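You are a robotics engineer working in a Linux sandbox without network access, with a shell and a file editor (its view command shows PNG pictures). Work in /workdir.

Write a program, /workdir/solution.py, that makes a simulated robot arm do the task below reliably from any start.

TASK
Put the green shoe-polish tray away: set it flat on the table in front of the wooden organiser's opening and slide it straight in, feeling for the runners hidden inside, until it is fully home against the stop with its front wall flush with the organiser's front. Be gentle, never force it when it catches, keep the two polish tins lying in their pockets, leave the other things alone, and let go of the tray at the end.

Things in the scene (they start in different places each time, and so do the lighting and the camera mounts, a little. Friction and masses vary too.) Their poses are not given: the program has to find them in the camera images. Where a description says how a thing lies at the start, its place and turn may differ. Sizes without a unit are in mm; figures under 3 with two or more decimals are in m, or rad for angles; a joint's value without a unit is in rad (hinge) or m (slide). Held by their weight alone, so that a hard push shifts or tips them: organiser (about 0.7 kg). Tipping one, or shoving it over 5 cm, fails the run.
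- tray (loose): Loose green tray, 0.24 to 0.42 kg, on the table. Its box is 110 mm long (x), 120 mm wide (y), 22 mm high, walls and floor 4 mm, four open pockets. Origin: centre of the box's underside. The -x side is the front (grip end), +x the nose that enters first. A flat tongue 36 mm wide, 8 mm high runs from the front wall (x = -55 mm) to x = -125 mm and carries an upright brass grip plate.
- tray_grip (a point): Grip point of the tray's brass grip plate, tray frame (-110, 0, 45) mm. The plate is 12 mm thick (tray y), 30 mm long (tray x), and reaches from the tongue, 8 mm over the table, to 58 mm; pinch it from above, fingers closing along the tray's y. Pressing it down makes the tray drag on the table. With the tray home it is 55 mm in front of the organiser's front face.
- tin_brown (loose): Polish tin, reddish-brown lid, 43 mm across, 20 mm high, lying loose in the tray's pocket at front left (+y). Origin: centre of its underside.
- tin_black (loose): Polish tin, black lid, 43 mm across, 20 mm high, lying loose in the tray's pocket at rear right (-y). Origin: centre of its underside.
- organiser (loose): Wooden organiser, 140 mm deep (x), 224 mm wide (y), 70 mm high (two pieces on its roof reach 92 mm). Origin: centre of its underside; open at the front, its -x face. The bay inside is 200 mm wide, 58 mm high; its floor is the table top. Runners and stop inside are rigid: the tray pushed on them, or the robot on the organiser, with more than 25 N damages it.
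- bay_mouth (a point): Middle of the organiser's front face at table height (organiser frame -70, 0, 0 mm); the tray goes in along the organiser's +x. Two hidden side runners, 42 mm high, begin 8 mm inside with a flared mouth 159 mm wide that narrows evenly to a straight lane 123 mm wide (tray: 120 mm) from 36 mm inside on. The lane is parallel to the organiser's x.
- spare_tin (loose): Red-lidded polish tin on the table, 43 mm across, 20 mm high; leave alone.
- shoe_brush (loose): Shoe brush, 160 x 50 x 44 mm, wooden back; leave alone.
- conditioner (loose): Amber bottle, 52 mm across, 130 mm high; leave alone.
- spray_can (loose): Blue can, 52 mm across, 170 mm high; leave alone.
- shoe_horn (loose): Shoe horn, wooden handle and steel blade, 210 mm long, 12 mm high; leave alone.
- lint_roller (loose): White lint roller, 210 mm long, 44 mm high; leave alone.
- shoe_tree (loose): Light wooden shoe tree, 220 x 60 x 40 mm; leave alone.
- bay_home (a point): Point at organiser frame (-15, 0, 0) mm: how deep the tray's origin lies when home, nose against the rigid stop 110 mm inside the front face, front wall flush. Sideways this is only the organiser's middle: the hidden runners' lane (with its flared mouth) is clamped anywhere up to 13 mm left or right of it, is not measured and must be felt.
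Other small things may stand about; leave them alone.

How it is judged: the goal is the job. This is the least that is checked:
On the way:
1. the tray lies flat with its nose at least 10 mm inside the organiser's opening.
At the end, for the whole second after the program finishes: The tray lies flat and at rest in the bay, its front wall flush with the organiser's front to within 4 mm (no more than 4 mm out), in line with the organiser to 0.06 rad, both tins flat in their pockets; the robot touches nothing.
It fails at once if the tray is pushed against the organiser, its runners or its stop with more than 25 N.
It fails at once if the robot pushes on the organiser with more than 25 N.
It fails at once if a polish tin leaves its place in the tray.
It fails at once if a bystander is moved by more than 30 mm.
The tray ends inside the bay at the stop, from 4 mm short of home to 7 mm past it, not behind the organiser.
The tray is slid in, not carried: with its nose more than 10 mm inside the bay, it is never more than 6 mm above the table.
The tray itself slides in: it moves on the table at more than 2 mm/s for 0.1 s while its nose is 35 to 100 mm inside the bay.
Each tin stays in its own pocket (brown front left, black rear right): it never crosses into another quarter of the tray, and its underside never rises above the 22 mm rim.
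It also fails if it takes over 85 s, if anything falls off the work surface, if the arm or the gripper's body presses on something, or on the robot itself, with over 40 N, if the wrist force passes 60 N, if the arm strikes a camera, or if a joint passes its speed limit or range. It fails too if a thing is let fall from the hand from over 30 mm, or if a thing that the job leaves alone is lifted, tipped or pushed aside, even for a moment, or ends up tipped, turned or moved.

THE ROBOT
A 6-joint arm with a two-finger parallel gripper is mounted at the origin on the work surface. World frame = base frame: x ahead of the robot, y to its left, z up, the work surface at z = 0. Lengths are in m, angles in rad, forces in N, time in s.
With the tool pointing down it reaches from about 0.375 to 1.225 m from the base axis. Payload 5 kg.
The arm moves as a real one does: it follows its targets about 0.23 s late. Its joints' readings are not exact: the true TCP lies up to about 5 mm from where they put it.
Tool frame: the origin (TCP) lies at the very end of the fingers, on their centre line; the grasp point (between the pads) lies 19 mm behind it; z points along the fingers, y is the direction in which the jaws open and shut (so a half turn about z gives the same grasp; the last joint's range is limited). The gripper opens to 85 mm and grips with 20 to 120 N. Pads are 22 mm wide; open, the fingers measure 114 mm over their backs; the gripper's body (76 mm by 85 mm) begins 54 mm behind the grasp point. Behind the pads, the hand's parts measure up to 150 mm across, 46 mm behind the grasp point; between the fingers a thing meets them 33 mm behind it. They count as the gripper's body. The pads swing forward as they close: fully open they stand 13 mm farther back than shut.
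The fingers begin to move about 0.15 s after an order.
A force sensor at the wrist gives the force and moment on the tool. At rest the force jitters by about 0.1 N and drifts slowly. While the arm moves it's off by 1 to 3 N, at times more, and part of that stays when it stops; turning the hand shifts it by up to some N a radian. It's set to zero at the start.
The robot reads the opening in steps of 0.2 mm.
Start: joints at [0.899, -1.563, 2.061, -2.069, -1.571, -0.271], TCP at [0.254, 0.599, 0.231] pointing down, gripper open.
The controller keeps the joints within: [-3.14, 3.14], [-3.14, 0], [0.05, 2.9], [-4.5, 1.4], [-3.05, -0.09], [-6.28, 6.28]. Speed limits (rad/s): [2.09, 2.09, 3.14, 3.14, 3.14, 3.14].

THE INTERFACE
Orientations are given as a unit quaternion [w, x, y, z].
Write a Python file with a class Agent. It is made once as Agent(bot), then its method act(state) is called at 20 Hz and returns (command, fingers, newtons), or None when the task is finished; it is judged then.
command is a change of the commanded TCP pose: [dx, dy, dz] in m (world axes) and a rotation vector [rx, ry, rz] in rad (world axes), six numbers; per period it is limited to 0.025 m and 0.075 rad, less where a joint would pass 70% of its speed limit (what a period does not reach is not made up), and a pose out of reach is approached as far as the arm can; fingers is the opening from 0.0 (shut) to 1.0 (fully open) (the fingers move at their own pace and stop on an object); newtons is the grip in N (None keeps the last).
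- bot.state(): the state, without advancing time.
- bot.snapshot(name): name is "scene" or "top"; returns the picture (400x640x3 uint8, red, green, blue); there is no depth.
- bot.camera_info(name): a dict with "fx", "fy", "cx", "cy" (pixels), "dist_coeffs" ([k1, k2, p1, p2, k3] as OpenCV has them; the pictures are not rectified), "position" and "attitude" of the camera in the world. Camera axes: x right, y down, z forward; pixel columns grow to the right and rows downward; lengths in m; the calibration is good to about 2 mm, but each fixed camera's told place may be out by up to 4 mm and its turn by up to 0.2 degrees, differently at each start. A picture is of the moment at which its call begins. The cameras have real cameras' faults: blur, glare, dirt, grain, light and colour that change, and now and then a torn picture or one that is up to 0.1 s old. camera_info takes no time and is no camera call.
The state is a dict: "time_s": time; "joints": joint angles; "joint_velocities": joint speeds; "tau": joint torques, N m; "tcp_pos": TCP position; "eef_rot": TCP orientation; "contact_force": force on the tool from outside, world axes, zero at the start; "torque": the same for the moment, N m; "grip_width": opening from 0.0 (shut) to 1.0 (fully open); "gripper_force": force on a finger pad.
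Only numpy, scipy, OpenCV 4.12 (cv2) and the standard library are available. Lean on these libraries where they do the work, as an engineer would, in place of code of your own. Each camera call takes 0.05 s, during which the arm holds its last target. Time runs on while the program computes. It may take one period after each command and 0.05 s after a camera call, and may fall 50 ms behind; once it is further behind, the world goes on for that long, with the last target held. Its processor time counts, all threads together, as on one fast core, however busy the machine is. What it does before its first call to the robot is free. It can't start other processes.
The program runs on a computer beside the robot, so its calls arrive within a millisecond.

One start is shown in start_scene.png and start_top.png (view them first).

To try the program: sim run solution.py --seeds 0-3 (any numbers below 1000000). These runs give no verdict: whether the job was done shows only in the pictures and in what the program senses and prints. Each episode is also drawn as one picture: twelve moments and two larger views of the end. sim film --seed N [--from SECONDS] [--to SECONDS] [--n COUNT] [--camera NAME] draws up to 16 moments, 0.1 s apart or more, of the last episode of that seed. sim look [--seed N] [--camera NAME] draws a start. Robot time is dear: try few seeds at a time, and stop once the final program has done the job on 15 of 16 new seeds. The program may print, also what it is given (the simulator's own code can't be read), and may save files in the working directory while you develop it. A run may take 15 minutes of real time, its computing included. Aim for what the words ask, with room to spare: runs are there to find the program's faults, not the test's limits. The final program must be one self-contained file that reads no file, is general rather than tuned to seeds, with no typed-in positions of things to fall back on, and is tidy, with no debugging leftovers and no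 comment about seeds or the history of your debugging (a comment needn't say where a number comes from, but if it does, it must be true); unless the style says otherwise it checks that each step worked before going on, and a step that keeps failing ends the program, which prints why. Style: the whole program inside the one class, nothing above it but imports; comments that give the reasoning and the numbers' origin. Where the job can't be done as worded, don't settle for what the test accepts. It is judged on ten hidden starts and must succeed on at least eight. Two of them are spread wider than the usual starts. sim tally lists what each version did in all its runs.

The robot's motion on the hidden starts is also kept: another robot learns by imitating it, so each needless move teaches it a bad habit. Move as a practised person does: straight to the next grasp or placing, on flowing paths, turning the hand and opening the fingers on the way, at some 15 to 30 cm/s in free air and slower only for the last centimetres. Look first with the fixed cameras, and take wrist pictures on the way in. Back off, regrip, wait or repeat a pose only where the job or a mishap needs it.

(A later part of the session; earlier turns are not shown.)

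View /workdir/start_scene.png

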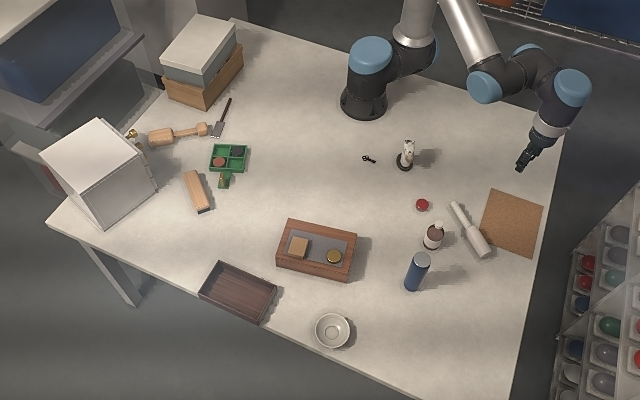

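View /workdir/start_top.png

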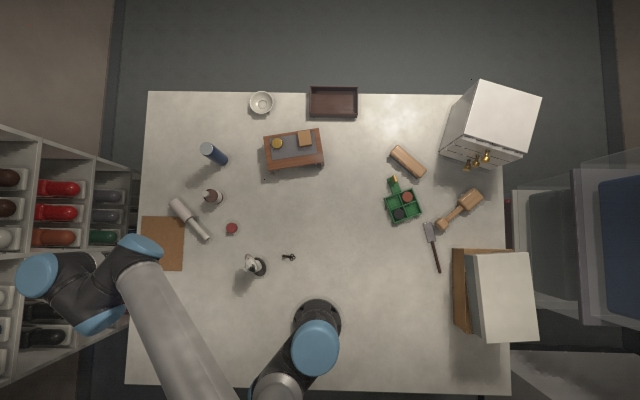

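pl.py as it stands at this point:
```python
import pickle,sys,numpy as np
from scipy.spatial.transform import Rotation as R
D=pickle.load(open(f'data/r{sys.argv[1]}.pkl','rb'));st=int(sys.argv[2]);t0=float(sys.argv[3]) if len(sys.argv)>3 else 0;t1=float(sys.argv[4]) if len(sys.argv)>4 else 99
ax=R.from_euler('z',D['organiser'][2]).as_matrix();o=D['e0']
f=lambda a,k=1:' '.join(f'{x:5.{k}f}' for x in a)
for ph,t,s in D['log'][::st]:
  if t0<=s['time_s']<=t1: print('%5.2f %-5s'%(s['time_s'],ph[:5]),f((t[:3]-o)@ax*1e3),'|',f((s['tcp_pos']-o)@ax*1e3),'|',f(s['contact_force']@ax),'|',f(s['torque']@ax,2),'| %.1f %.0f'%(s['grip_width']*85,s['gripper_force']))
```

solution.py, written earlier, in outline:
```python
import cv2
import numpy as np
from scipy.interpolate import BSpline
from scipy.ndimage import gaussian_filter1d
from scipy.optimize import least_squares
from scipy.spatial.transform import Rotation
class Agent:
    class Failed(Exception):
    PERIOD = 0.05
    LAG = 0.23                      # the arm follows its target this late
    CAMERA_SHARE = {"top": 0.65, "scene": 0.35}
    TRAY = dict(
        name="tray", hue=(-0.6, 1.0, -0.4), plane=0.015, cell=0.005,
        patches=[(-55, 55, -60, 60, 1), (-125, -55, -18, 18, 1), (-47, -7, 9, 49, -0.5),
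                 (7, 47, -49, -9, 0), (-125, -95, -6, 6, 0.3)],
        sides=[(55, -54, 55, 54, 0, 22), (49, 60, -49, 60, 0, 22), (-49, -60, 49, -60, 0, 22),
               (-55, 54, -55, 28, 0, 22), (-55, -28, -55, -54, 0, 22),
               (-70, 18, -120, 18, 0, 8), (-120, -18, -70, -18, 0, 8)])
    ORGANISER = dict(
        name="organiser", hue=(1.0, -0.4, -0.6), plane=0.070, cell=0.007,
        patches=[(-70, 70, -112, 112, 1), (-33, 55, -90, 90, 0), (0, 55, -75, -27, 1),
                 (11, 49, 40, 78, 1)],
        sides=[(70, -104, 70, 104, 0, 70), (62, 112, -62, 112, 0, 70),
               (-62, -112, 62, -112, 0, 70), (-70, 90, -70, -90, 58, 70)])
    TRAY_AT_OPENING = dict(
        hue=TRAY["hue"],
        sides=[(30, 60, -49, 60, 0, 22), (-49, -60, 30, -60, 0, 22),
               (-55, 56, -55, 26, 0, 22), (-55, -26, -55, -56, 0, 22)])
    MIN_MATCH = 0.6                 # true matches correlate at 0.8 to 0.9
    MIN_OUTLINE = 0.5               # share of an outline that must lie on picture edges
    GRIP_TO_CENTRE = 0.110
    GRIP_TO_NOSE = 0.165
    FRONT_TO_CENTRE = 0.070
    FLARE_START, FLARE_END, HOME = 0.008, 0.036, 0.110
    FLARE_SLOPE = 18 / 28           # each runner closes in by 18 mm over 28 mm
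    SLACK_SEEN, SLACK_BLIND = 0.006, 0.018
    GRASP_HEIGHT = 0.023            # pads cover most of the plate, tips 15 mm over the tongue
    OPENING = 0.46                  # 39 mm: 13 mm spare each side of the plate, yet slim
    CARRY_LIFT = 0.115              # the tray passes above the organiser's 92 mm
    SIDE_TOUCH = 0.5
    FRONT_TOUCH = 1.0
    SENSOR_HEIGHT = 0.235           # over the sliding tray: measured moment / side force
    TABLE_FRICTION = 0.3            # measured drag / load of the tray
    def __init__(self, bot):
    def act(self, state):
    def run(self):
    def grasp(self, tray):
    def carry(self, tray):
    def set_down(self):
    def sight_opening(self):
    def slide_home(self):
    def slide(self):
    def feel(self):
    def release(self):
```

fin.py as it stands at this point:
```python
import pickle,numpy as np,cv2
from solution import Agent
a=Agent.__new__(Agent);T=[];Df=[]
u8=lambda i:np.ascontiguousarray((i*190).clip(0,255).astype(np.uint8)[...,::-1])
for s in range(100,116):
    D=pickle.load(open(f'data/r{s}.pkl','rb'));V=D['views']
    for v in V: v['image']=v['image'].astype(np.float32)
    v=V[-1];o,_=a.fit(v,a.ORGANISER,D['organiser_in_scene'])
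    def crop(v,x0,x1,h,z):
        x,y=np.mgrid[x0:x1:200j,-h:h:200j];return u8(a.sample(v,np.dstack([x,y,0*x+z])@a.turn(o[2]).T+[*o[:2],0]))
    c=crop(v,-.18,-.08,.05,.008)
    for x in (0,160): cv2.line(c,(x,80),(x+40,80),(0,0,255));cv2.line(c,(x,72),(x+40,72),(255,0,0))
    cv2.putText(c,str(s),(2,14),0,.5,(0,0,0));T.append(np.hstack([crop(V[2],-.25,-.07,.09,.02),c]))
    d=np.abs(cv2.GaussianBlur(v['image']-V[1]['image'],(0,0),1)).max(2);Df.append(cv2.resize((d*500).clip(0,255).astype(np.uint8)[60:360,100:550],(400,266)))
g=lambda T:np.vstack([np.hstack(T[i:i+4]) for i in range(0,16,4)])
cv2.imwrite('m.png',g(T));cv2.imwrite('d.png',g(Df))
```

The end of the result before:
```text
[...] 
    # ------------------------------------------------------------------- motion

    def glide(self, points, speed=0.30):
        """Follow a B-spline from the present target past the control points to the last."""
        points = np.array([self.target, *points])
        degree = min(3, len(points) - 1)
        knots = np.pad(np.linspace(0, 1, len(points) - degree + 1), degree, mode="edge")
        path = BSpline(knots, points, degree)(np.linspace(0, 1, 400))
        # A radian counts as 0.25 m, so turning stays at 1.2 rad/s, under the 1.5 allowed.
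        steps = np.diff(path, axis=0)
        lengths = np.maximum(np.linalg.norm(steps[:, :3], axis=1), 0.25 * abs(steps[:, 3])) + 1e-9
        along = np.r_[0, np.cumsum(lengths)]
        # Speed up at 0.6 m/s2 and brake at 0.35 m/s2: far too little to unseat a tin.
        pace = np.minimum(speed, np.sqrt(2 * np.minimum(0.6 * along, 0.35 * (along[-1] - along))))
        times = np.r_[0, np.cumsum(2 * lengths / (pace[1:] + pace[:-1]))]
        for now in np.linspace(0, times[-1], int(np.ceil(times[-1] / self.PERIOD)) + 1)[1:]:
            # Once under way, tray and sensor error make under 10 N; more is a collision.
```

```bash
cd /workdir; cat > fig.py <<'E'
import pickle,numpy as np,cv2
from solution import Agent
a=Agent.__new__(Agent);T=[]
u8=lambda i:np.ascontiguousarray((i*190).clip(0,255).astype(np.uint8)[...,::-1])
for s in range(100,116):
    D=pickle.load(open(f'data/r{s}.pkl','rb'));V=D['views']
    for v in V: v['image']=v['image'].astype(np.float32)
    x,y=np.mgrid[.12:.44:200j,.04:.36:200j];P=np.dstack([x,y,0*x])
    c=np.hstack([u8(a.sample(V[k],P)) for k in (0,1,2,-1)]);cv2.putText(c,str(s),(2,14),0,.5,(0,0,255));T.append(c)
    g=[l for l in D['log'] if l[0]=='carry'][10:];F=np.array([l[2]['contact_force'] for l in g]);M=np.array([l[2]['torque'][2] for l in g])
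    print(s,'stage',g[-1][1][:2].round(3),'dF %.1f'%np.linalg.norm(F-np.median(F,0),axis=1).max(),'dMz %.2f at %.1f'%(abs(M-np.median(M)).max(),g[abs(M-np.median(M)).argmax()][2]['time_s']))
cv2.imwrite('m.png',np.vstack([np.hstack(T[i:i+2]) for i in range(0,16,2)]))
E
python3 fig.py; ls pics | tail -20
```

View /workdir/m.png

```text
100 stage [0.427 0.145] dF 2.6 dMz 0.05 at 8.5
101 stage [ 0.445 -0.046] dF 3.0 dMz 0.07 at 7.1
102 stage [0.397 0.137] dF 2.5 dMz 0.08 at 6.5
103 stage [ 0.442 -0.1  ] dF 2.9 dMz 0.07 at 7.9
104 stage [0.435 0.253] dF 3.0 dMz 0.08 at 7.7
105 stage [0.364 0.168] dF 3.6 dMz 0.05 at 7.1
106 stage [0.462 0.064] dF 2.8 dMz 0.05 at 7.1
107 stage [0.433 0.086] dF 3.6 dMz 0.08 at 6.7
108 stage [0.436 0.167] dF 3.4 dMz 0.05 at 7.7
109 stage [0.408 0.249] dF 2.8 dMz 0.05 at 8.1
110 stage [0.434 0.138] dF 2.6 dMz 0.08 at 5.8
111 stage [0.398 0.105] dF 3.8 dMz 0.04 at 7.8
112 stage [0.431 0.182] dF 3.0 dMz 0.06 at 5.4
113 stage [ 0.365 -0.017] dF 2.8 dMz 0.09 at 6.7
114 stage [ 0.444 -0.053] dF 2.8 dMz 0.05 at 6.6
115 stage [0.377 0.082] dF 2.4 dMz 0.07 at 8.0
film_35_103.png
film_35_104.png
film_35_105.png
film_35_106.png
film_35_107.png
film_43_108.png
film_43_109.png
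film_43_110.png
film_43_111.png
film_43_112.png
film_43_113.png
film_43_114.png
film_43_115.png
look_1.png
look_2.png
look_3.png
look_4.png
look_5.png
look_6.png
look_7.png
```

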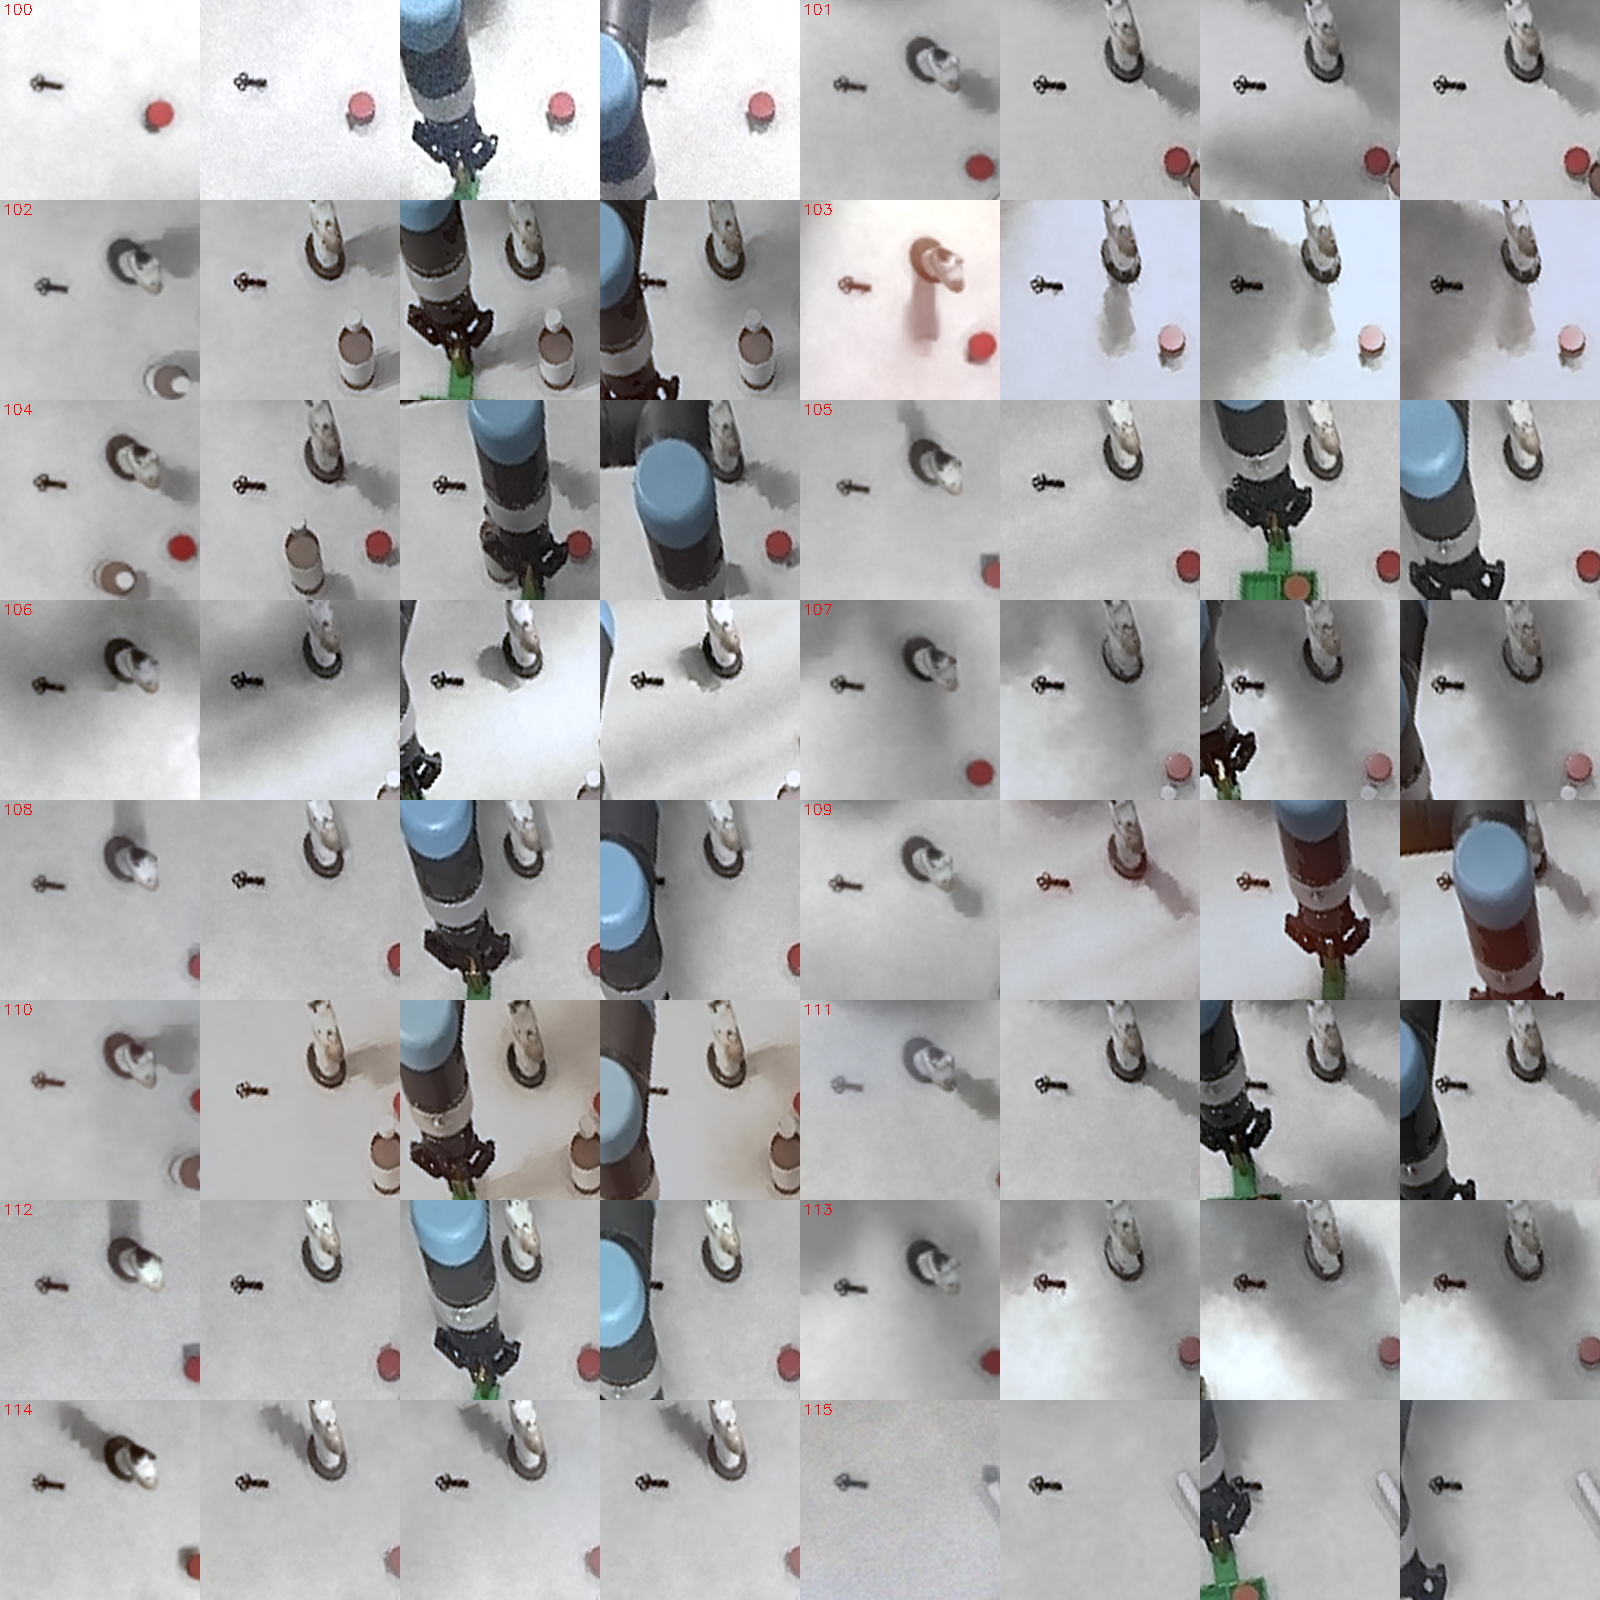

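```bash
cd /workdir; sim film --seed 104 --from 6.6 --to 9.6 --n 12 --camera scene | tee f.log; cp $(grep -o '/workdir/pics/.*png' f.log) f.png; python3 pl.py 104 2 6.8 9; cat > all.py <<'E'
import pickle,numpy as np,cv2
from solution import Agent
a=Agent.__new__(Agent);T=[]
u8=lambda i:np.ascontiguousarray((i*190).clip(0,255).astype(np.uint8)[...,::-1])
for s in range(100,116):
    D=pickle.load(open(f'data/r{s}.pkl','rb'));V=D['views'];o=D['organiser']
    for v in V: v['image']=v['image'].astype(np.float32)
    x,y=np.mgrid[.08:-.42:200j,.25:-.25:200j];P=np.dstack([x,y,0*x])@a.turn(o[2]).T+[*o[:2],0]
    I=[u8(a.sample(V[k],P)) for k in (0,1)]
    for i in I: cv2.rectangle(i,(76,74),(124,118),(0,255,0));cv2.rectangle(i,(72,125),(128,155),(0,0,255))
    c=np.hstack(I);cv2.putText(c,str(s),(2,194),0,.5,(0,0,255));T.append(c)
cv2.imwrite('m.png',np.vstack([np.hstack(T[i:i+4]) for i in range(0,16,4)]))
E
python3 all.py
```

View /workdir/f.png

View /workdir/m.png

```text
picture: /workdir/pics/part_0_104.png
 6.87 carry  30.4 -151.4 140.8 |  57.0 -209.4 139.8 |  -0.2   0.2  -3.8 |  0.28  0.25  0.02 | 10.5 117
 6.97 carry  18.5 -124.2 140.8 |  45.1 -182.2 140.1 |   0.4   0.7  -3.3 |  0.29  0.24 -0.03 | 10.5 117
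 7.07 carry   6.7 -96.9 140.8 |  33.2 -155.0 140.3 |  -0.8  -1.2  -3.6 |  0.21  0.30 -0.01 | 10.5 117
 7.17 carry  -5.2 -69.6 140.5 |  21.4 -127.8 140.4 |  -0.1   0.7  -3.4 |  0.20  0.30  0.00 | 10.5 117
 7.27 carry -17.1 -42.4 139.8 |   9.5 -100.7 140.3 |  -1.1   0.6  -4.1 |  0.17  0.35  0.04 | 10.5 117
 7.37 carry -29.0 -15.2 137.8 |  -2.3 -73.5 140.0 |  -0.4   0.3  -5.6 |  0.08  0.34 -0.00 | 10.5 117
 7.47 carry -37.5   4.3 125.2 | -14.1 -46.4 139.0 |   0.4   0.6  -3.2 |  0.05  0.35  0.02 | 10.5 117
 7.57 carry -37.5   4.3 101.1 | -24.6 -22.0 134.2 |  -0.9   2.6  -2.1 |  0.44  0.48  0.06 | 10.5 117
 7.67 carry -37.5   4.3  80.4 | -31.4  -7.2 120.7 |  -0.4   1.4  -3.5 |  0.29  0.49  0.09 | 10.5 117
 7.77 carry -37.5   4.3  63.2 | -34.5  -0.3 102.6 |  -0.4   1.8  -3.3 |  0.25  0.26  0.07 | 10.5 117
 7.87 carry -37.5   4.3  49.5 | -36.2   2.5  83.8 |  -0.0   0.9  -4.4 |  0.09  0.43  0.03 | 10.5 117
 7.97 carry -37.5   4.3  39.2 | -36.9   3.6  67.2 |  -0.5   0.5  -4.1 |  0.00  0.32  0.02 | 10.5 117
 8.07 carry -37.5   4.3  32.3 | -37.4   4.0  53.3 |  -0.2   0.2  -3.9 | -0.04  0.33 -0.01 | 10.5 117
 8.17 carry -37.5   4.3  29.3 | -37.5   4.2  42.8 |  -0.0   0.0  -3.7 |  0.02  0.38  0.02 | 10.5 117
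 8.27 set_d -37.5   4.3  28.4 | -37.8   4.2  35.5 |  -0.7   0.6  -4.1 |  0.01  0.37  0.01 | 10.5 117
 8.37 set_d -37.5   4.3  28.4 | -37.8   4.2  31.4 |  -0.4   0.5  -4.3 |  0.01  0.35  0.01 | 10.5 117
 8.47 set_d -37.5   4.3  28.2 | -37.9   4.2  29.5 |  -0.2   0.3  -3.8 |  0.01  0.33  0.02 | 10.5 117
 8.57 set_d -37.5   4.3  27.8 | -37.8   4.2  28.6 |   0.1   0.5  -3.6 |  0.02  0.34  0.02 | 10.5 117
 8.67 set_d -37.5   4.3  27.4 | -37.8   4.2  28.1 |  -0.0   0.5  -3.7 |  0.01  0.35  0.01 | 10.5 117
 8.77 set_d -37.5   4.3  27.0 | -37.8   4.2  27.7 |  -0.1   0.4  -3.7 |  0.01  0.32  0.03 | 10.5 117
 8.87 set_d -37.5   4.3  26.6 | -37.8   4.3  27.2 |  -0.3   0.5  -3.9 |  0.01  0.35  0.02 | 10.5 117
 8.97 set_d -37.5   4.3  26.2 | -37.8   4.2  26.8 |  -0.3   0.6  -3.7 |  0.01  0.35  0.00 | 10.5 117
```

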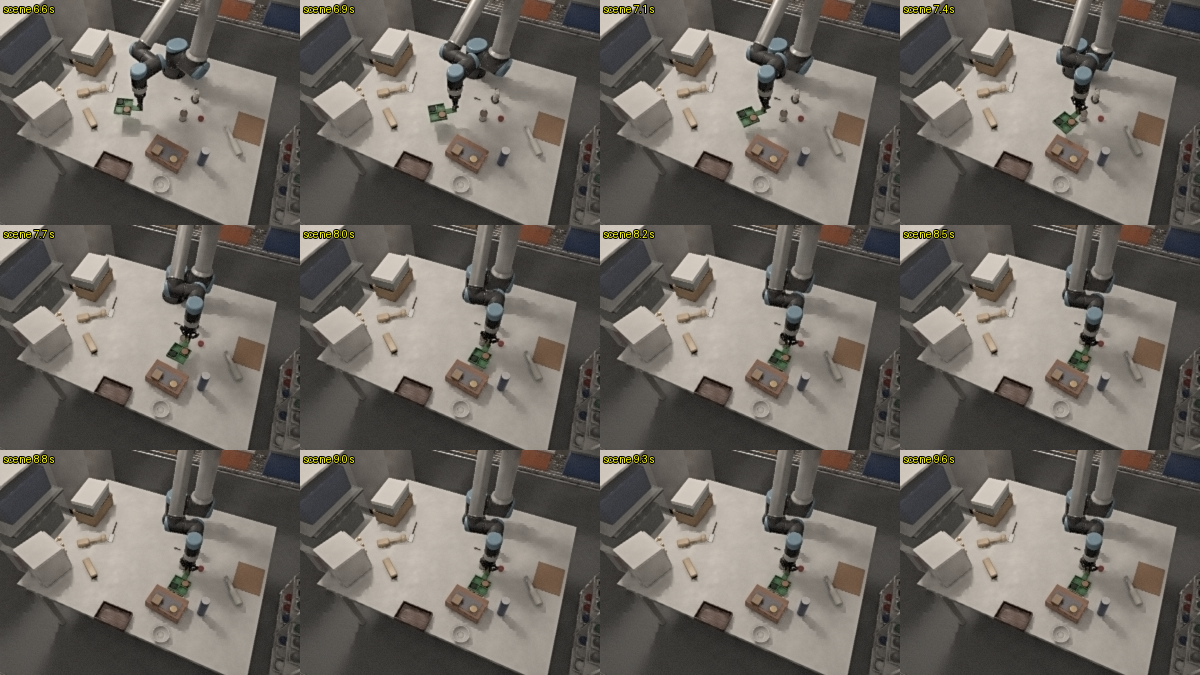

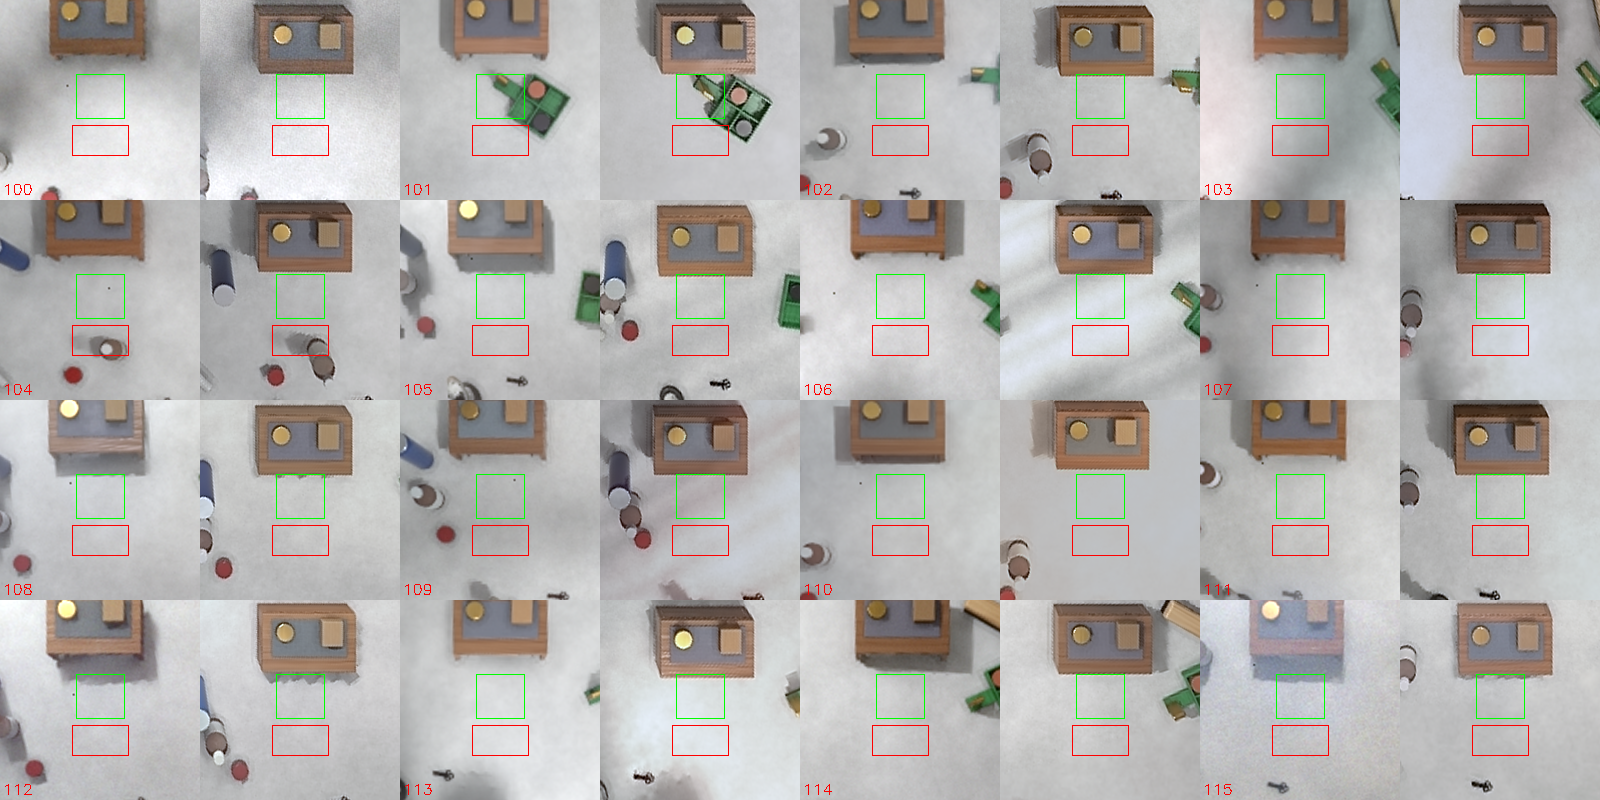

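```bash
cd /workdir; for s in $(seq 200 279); do f=$(sim look --seed $s --camera top | grep -o '/workdir.*png'); mv $f data/look$s.png; done; python3 -c "
import cv2,numpy as np
T=[]
for s in range(200,280):
    i=cv2.imread(f'data/look{s}.png')[95:295,150:490];i=(i*(170/np.median(i))).clip(0,255).astype(np.uint8);cv2.putText(i,str(s),(2,194),0,.5,(0,0,255));T.append(i)
for k,n in((0,'m'),(40,'d')): cv2.imwrite(n+'.png',np.vstack([np.hstack(T[i:i+5]) for i in range(k,k+40,5)]))"
```

View /workdir/m.png

View /workdir/d.png

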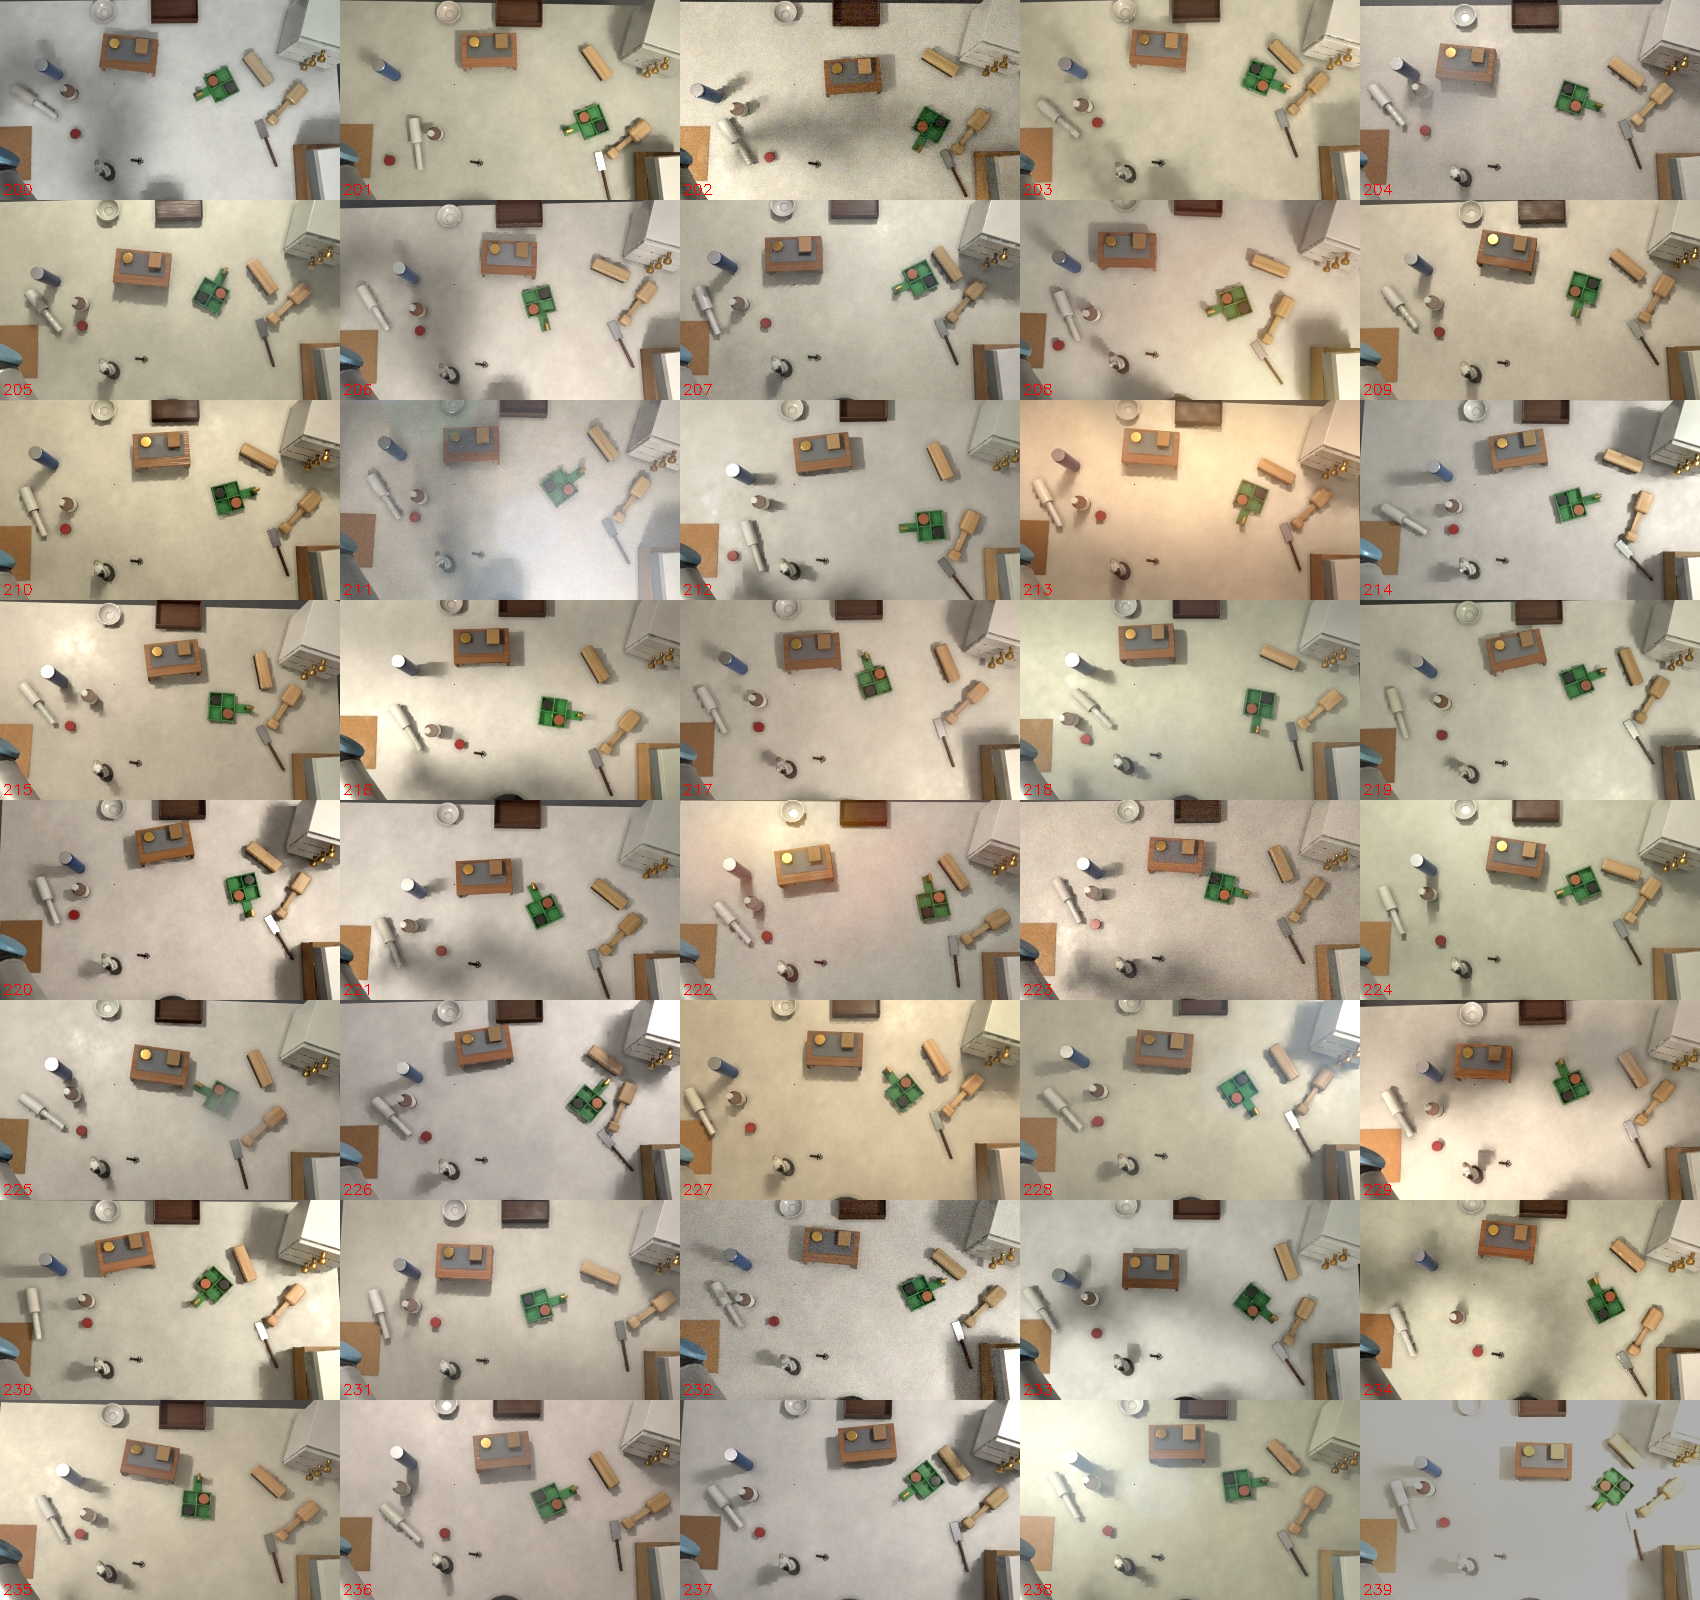

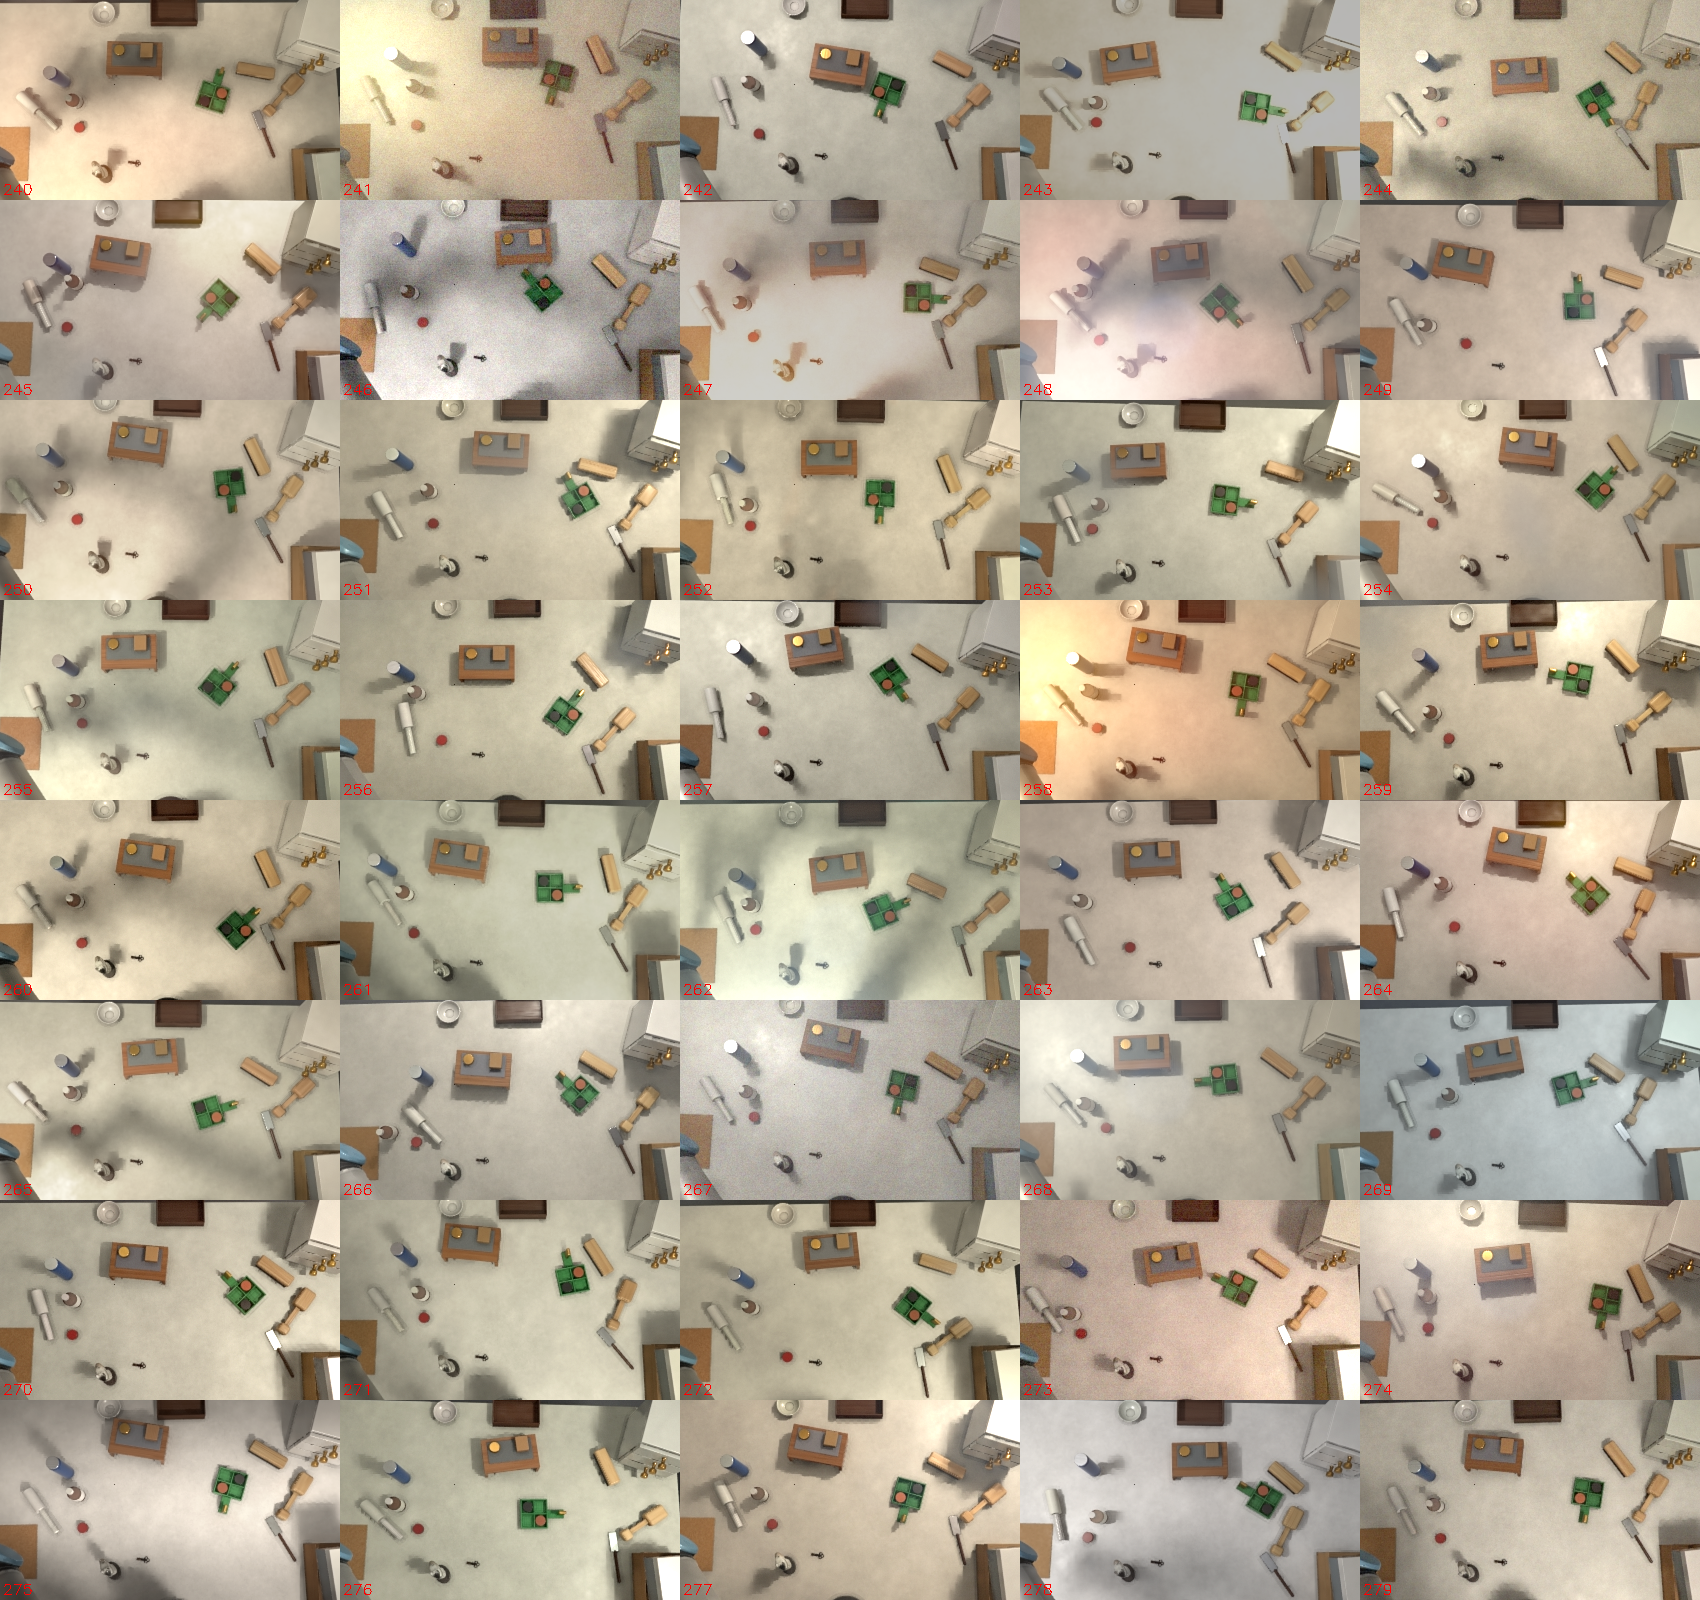

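```bash
cd /workdir; for s in 239 241 246 226 251 272; do sim run solution.py --seeds $s | grep -v -e printed: -e '^1 run'; sim tally | grep solution.py; done
```

```text
seed 239: ran (18.33 s, 0.08 s of it while the program computed)
  peaks (forces smoothed over 0.04 s; joint_speed as a share of its limit): {'wrist_N': 7.13, 'joint_speed': 0.36}
    The tray is home against the stop, 111 mm in.
seed 239 drawn, picture: /workdir/pics/film_44_239.png
version 10, solution.py as it stands: 1 runs, on seeds 239; peak wrist force 7 N, highest fall 2 mm, largest shift of a thing to be left alone 0 mm
seed 241: ran (17.88 s, 0.08 s of it while the program computed)
  peaks (forces smoothed over 0.04 s; joint_speed as a share of its limit): {'wrist_N': 7.66, 'joint_speed': 0.33}
    The tray is home against the stop, 110 mm in.
seed 241 drawn, picture: /workdir/pics/film_45_241.png
version 10, solution.py as it stands: 2 runs, on seeds 239,241; peak wrist force 8 N, highest fall 2 mm, largest shift of a thing to be left alone 0 mm
seed 246: stopped at 4.14 s: the force at the wrist passed 60 N (4.14 s, 0.07 s of it while the program computed)
  peaks (forces smoothed over 0.04 s; joint_speed as a share of its limit): {'wrist_N': 61.07, 'joint_speed': 0.29}
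seed 246 drawn, picture: /workdir/pics/film_46_246.png
version 10, solution.py as it stands: 3 runs, on seeds 239,241,246; peak wrist force 61 N, highest fall 2 mm, largest shift of a thing to be left alone 0 mm
seed 226: ran (19.97 s, 0.07 s of it while the program computed)
  peaks (forces smoothed over 0.04 s; joint_speed as a share of its limit): {'wrist_N': 6.43, 'joint_speed': 0.53}
    The tray is home against the stop, 111 mm in.
seed 226 drawn, picture: /workdir/pics/film_47_226.png
version 10, solution.py as it stands: 4 runs, on seeds 226,239,241,246; peak wrist force 61 N, highest fall 2 mm, largest shift of a thing to be left alone 0 mm
seed 251: ran (19.38 s, 0.08 s of it while the program computed)
  peaks (forces smoothed over 0.04 s; joint_speed as a share of its limit): {'wrist_N': 12.0, 'joint_speed': 0.34}
    The tray is home against the stop, 109 mm in.
seed 251 drawn, picture: /workdir/pics/film_48_251.png
version 10, solution.py as it stands: 5 runs, on seeds 226,239,241,246,251; peak wrist force 61 N, highest fall 2 mm, largest shift of a thing to be left alone 0 mm
seed 272: ran (19.43 s, 0.08 s of it while the program computed)
  peaks (forces smoothed over 0.04 s; joint_speed as a share of its limit): {'wrist_N': 7.58, 'joint_speed': 0.4}
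    The tray is home against the stop, 111 mm in.
seed 272 drawn, picture: /workdir/pics/film_49_272.png
version 10, solution.py as it stands: 6 runs, on seeds 226,239,241,246,251,272; peak wrist force 61 N, highest fall 2 mm, largest shift of a thing to be left alone 0 mm
```

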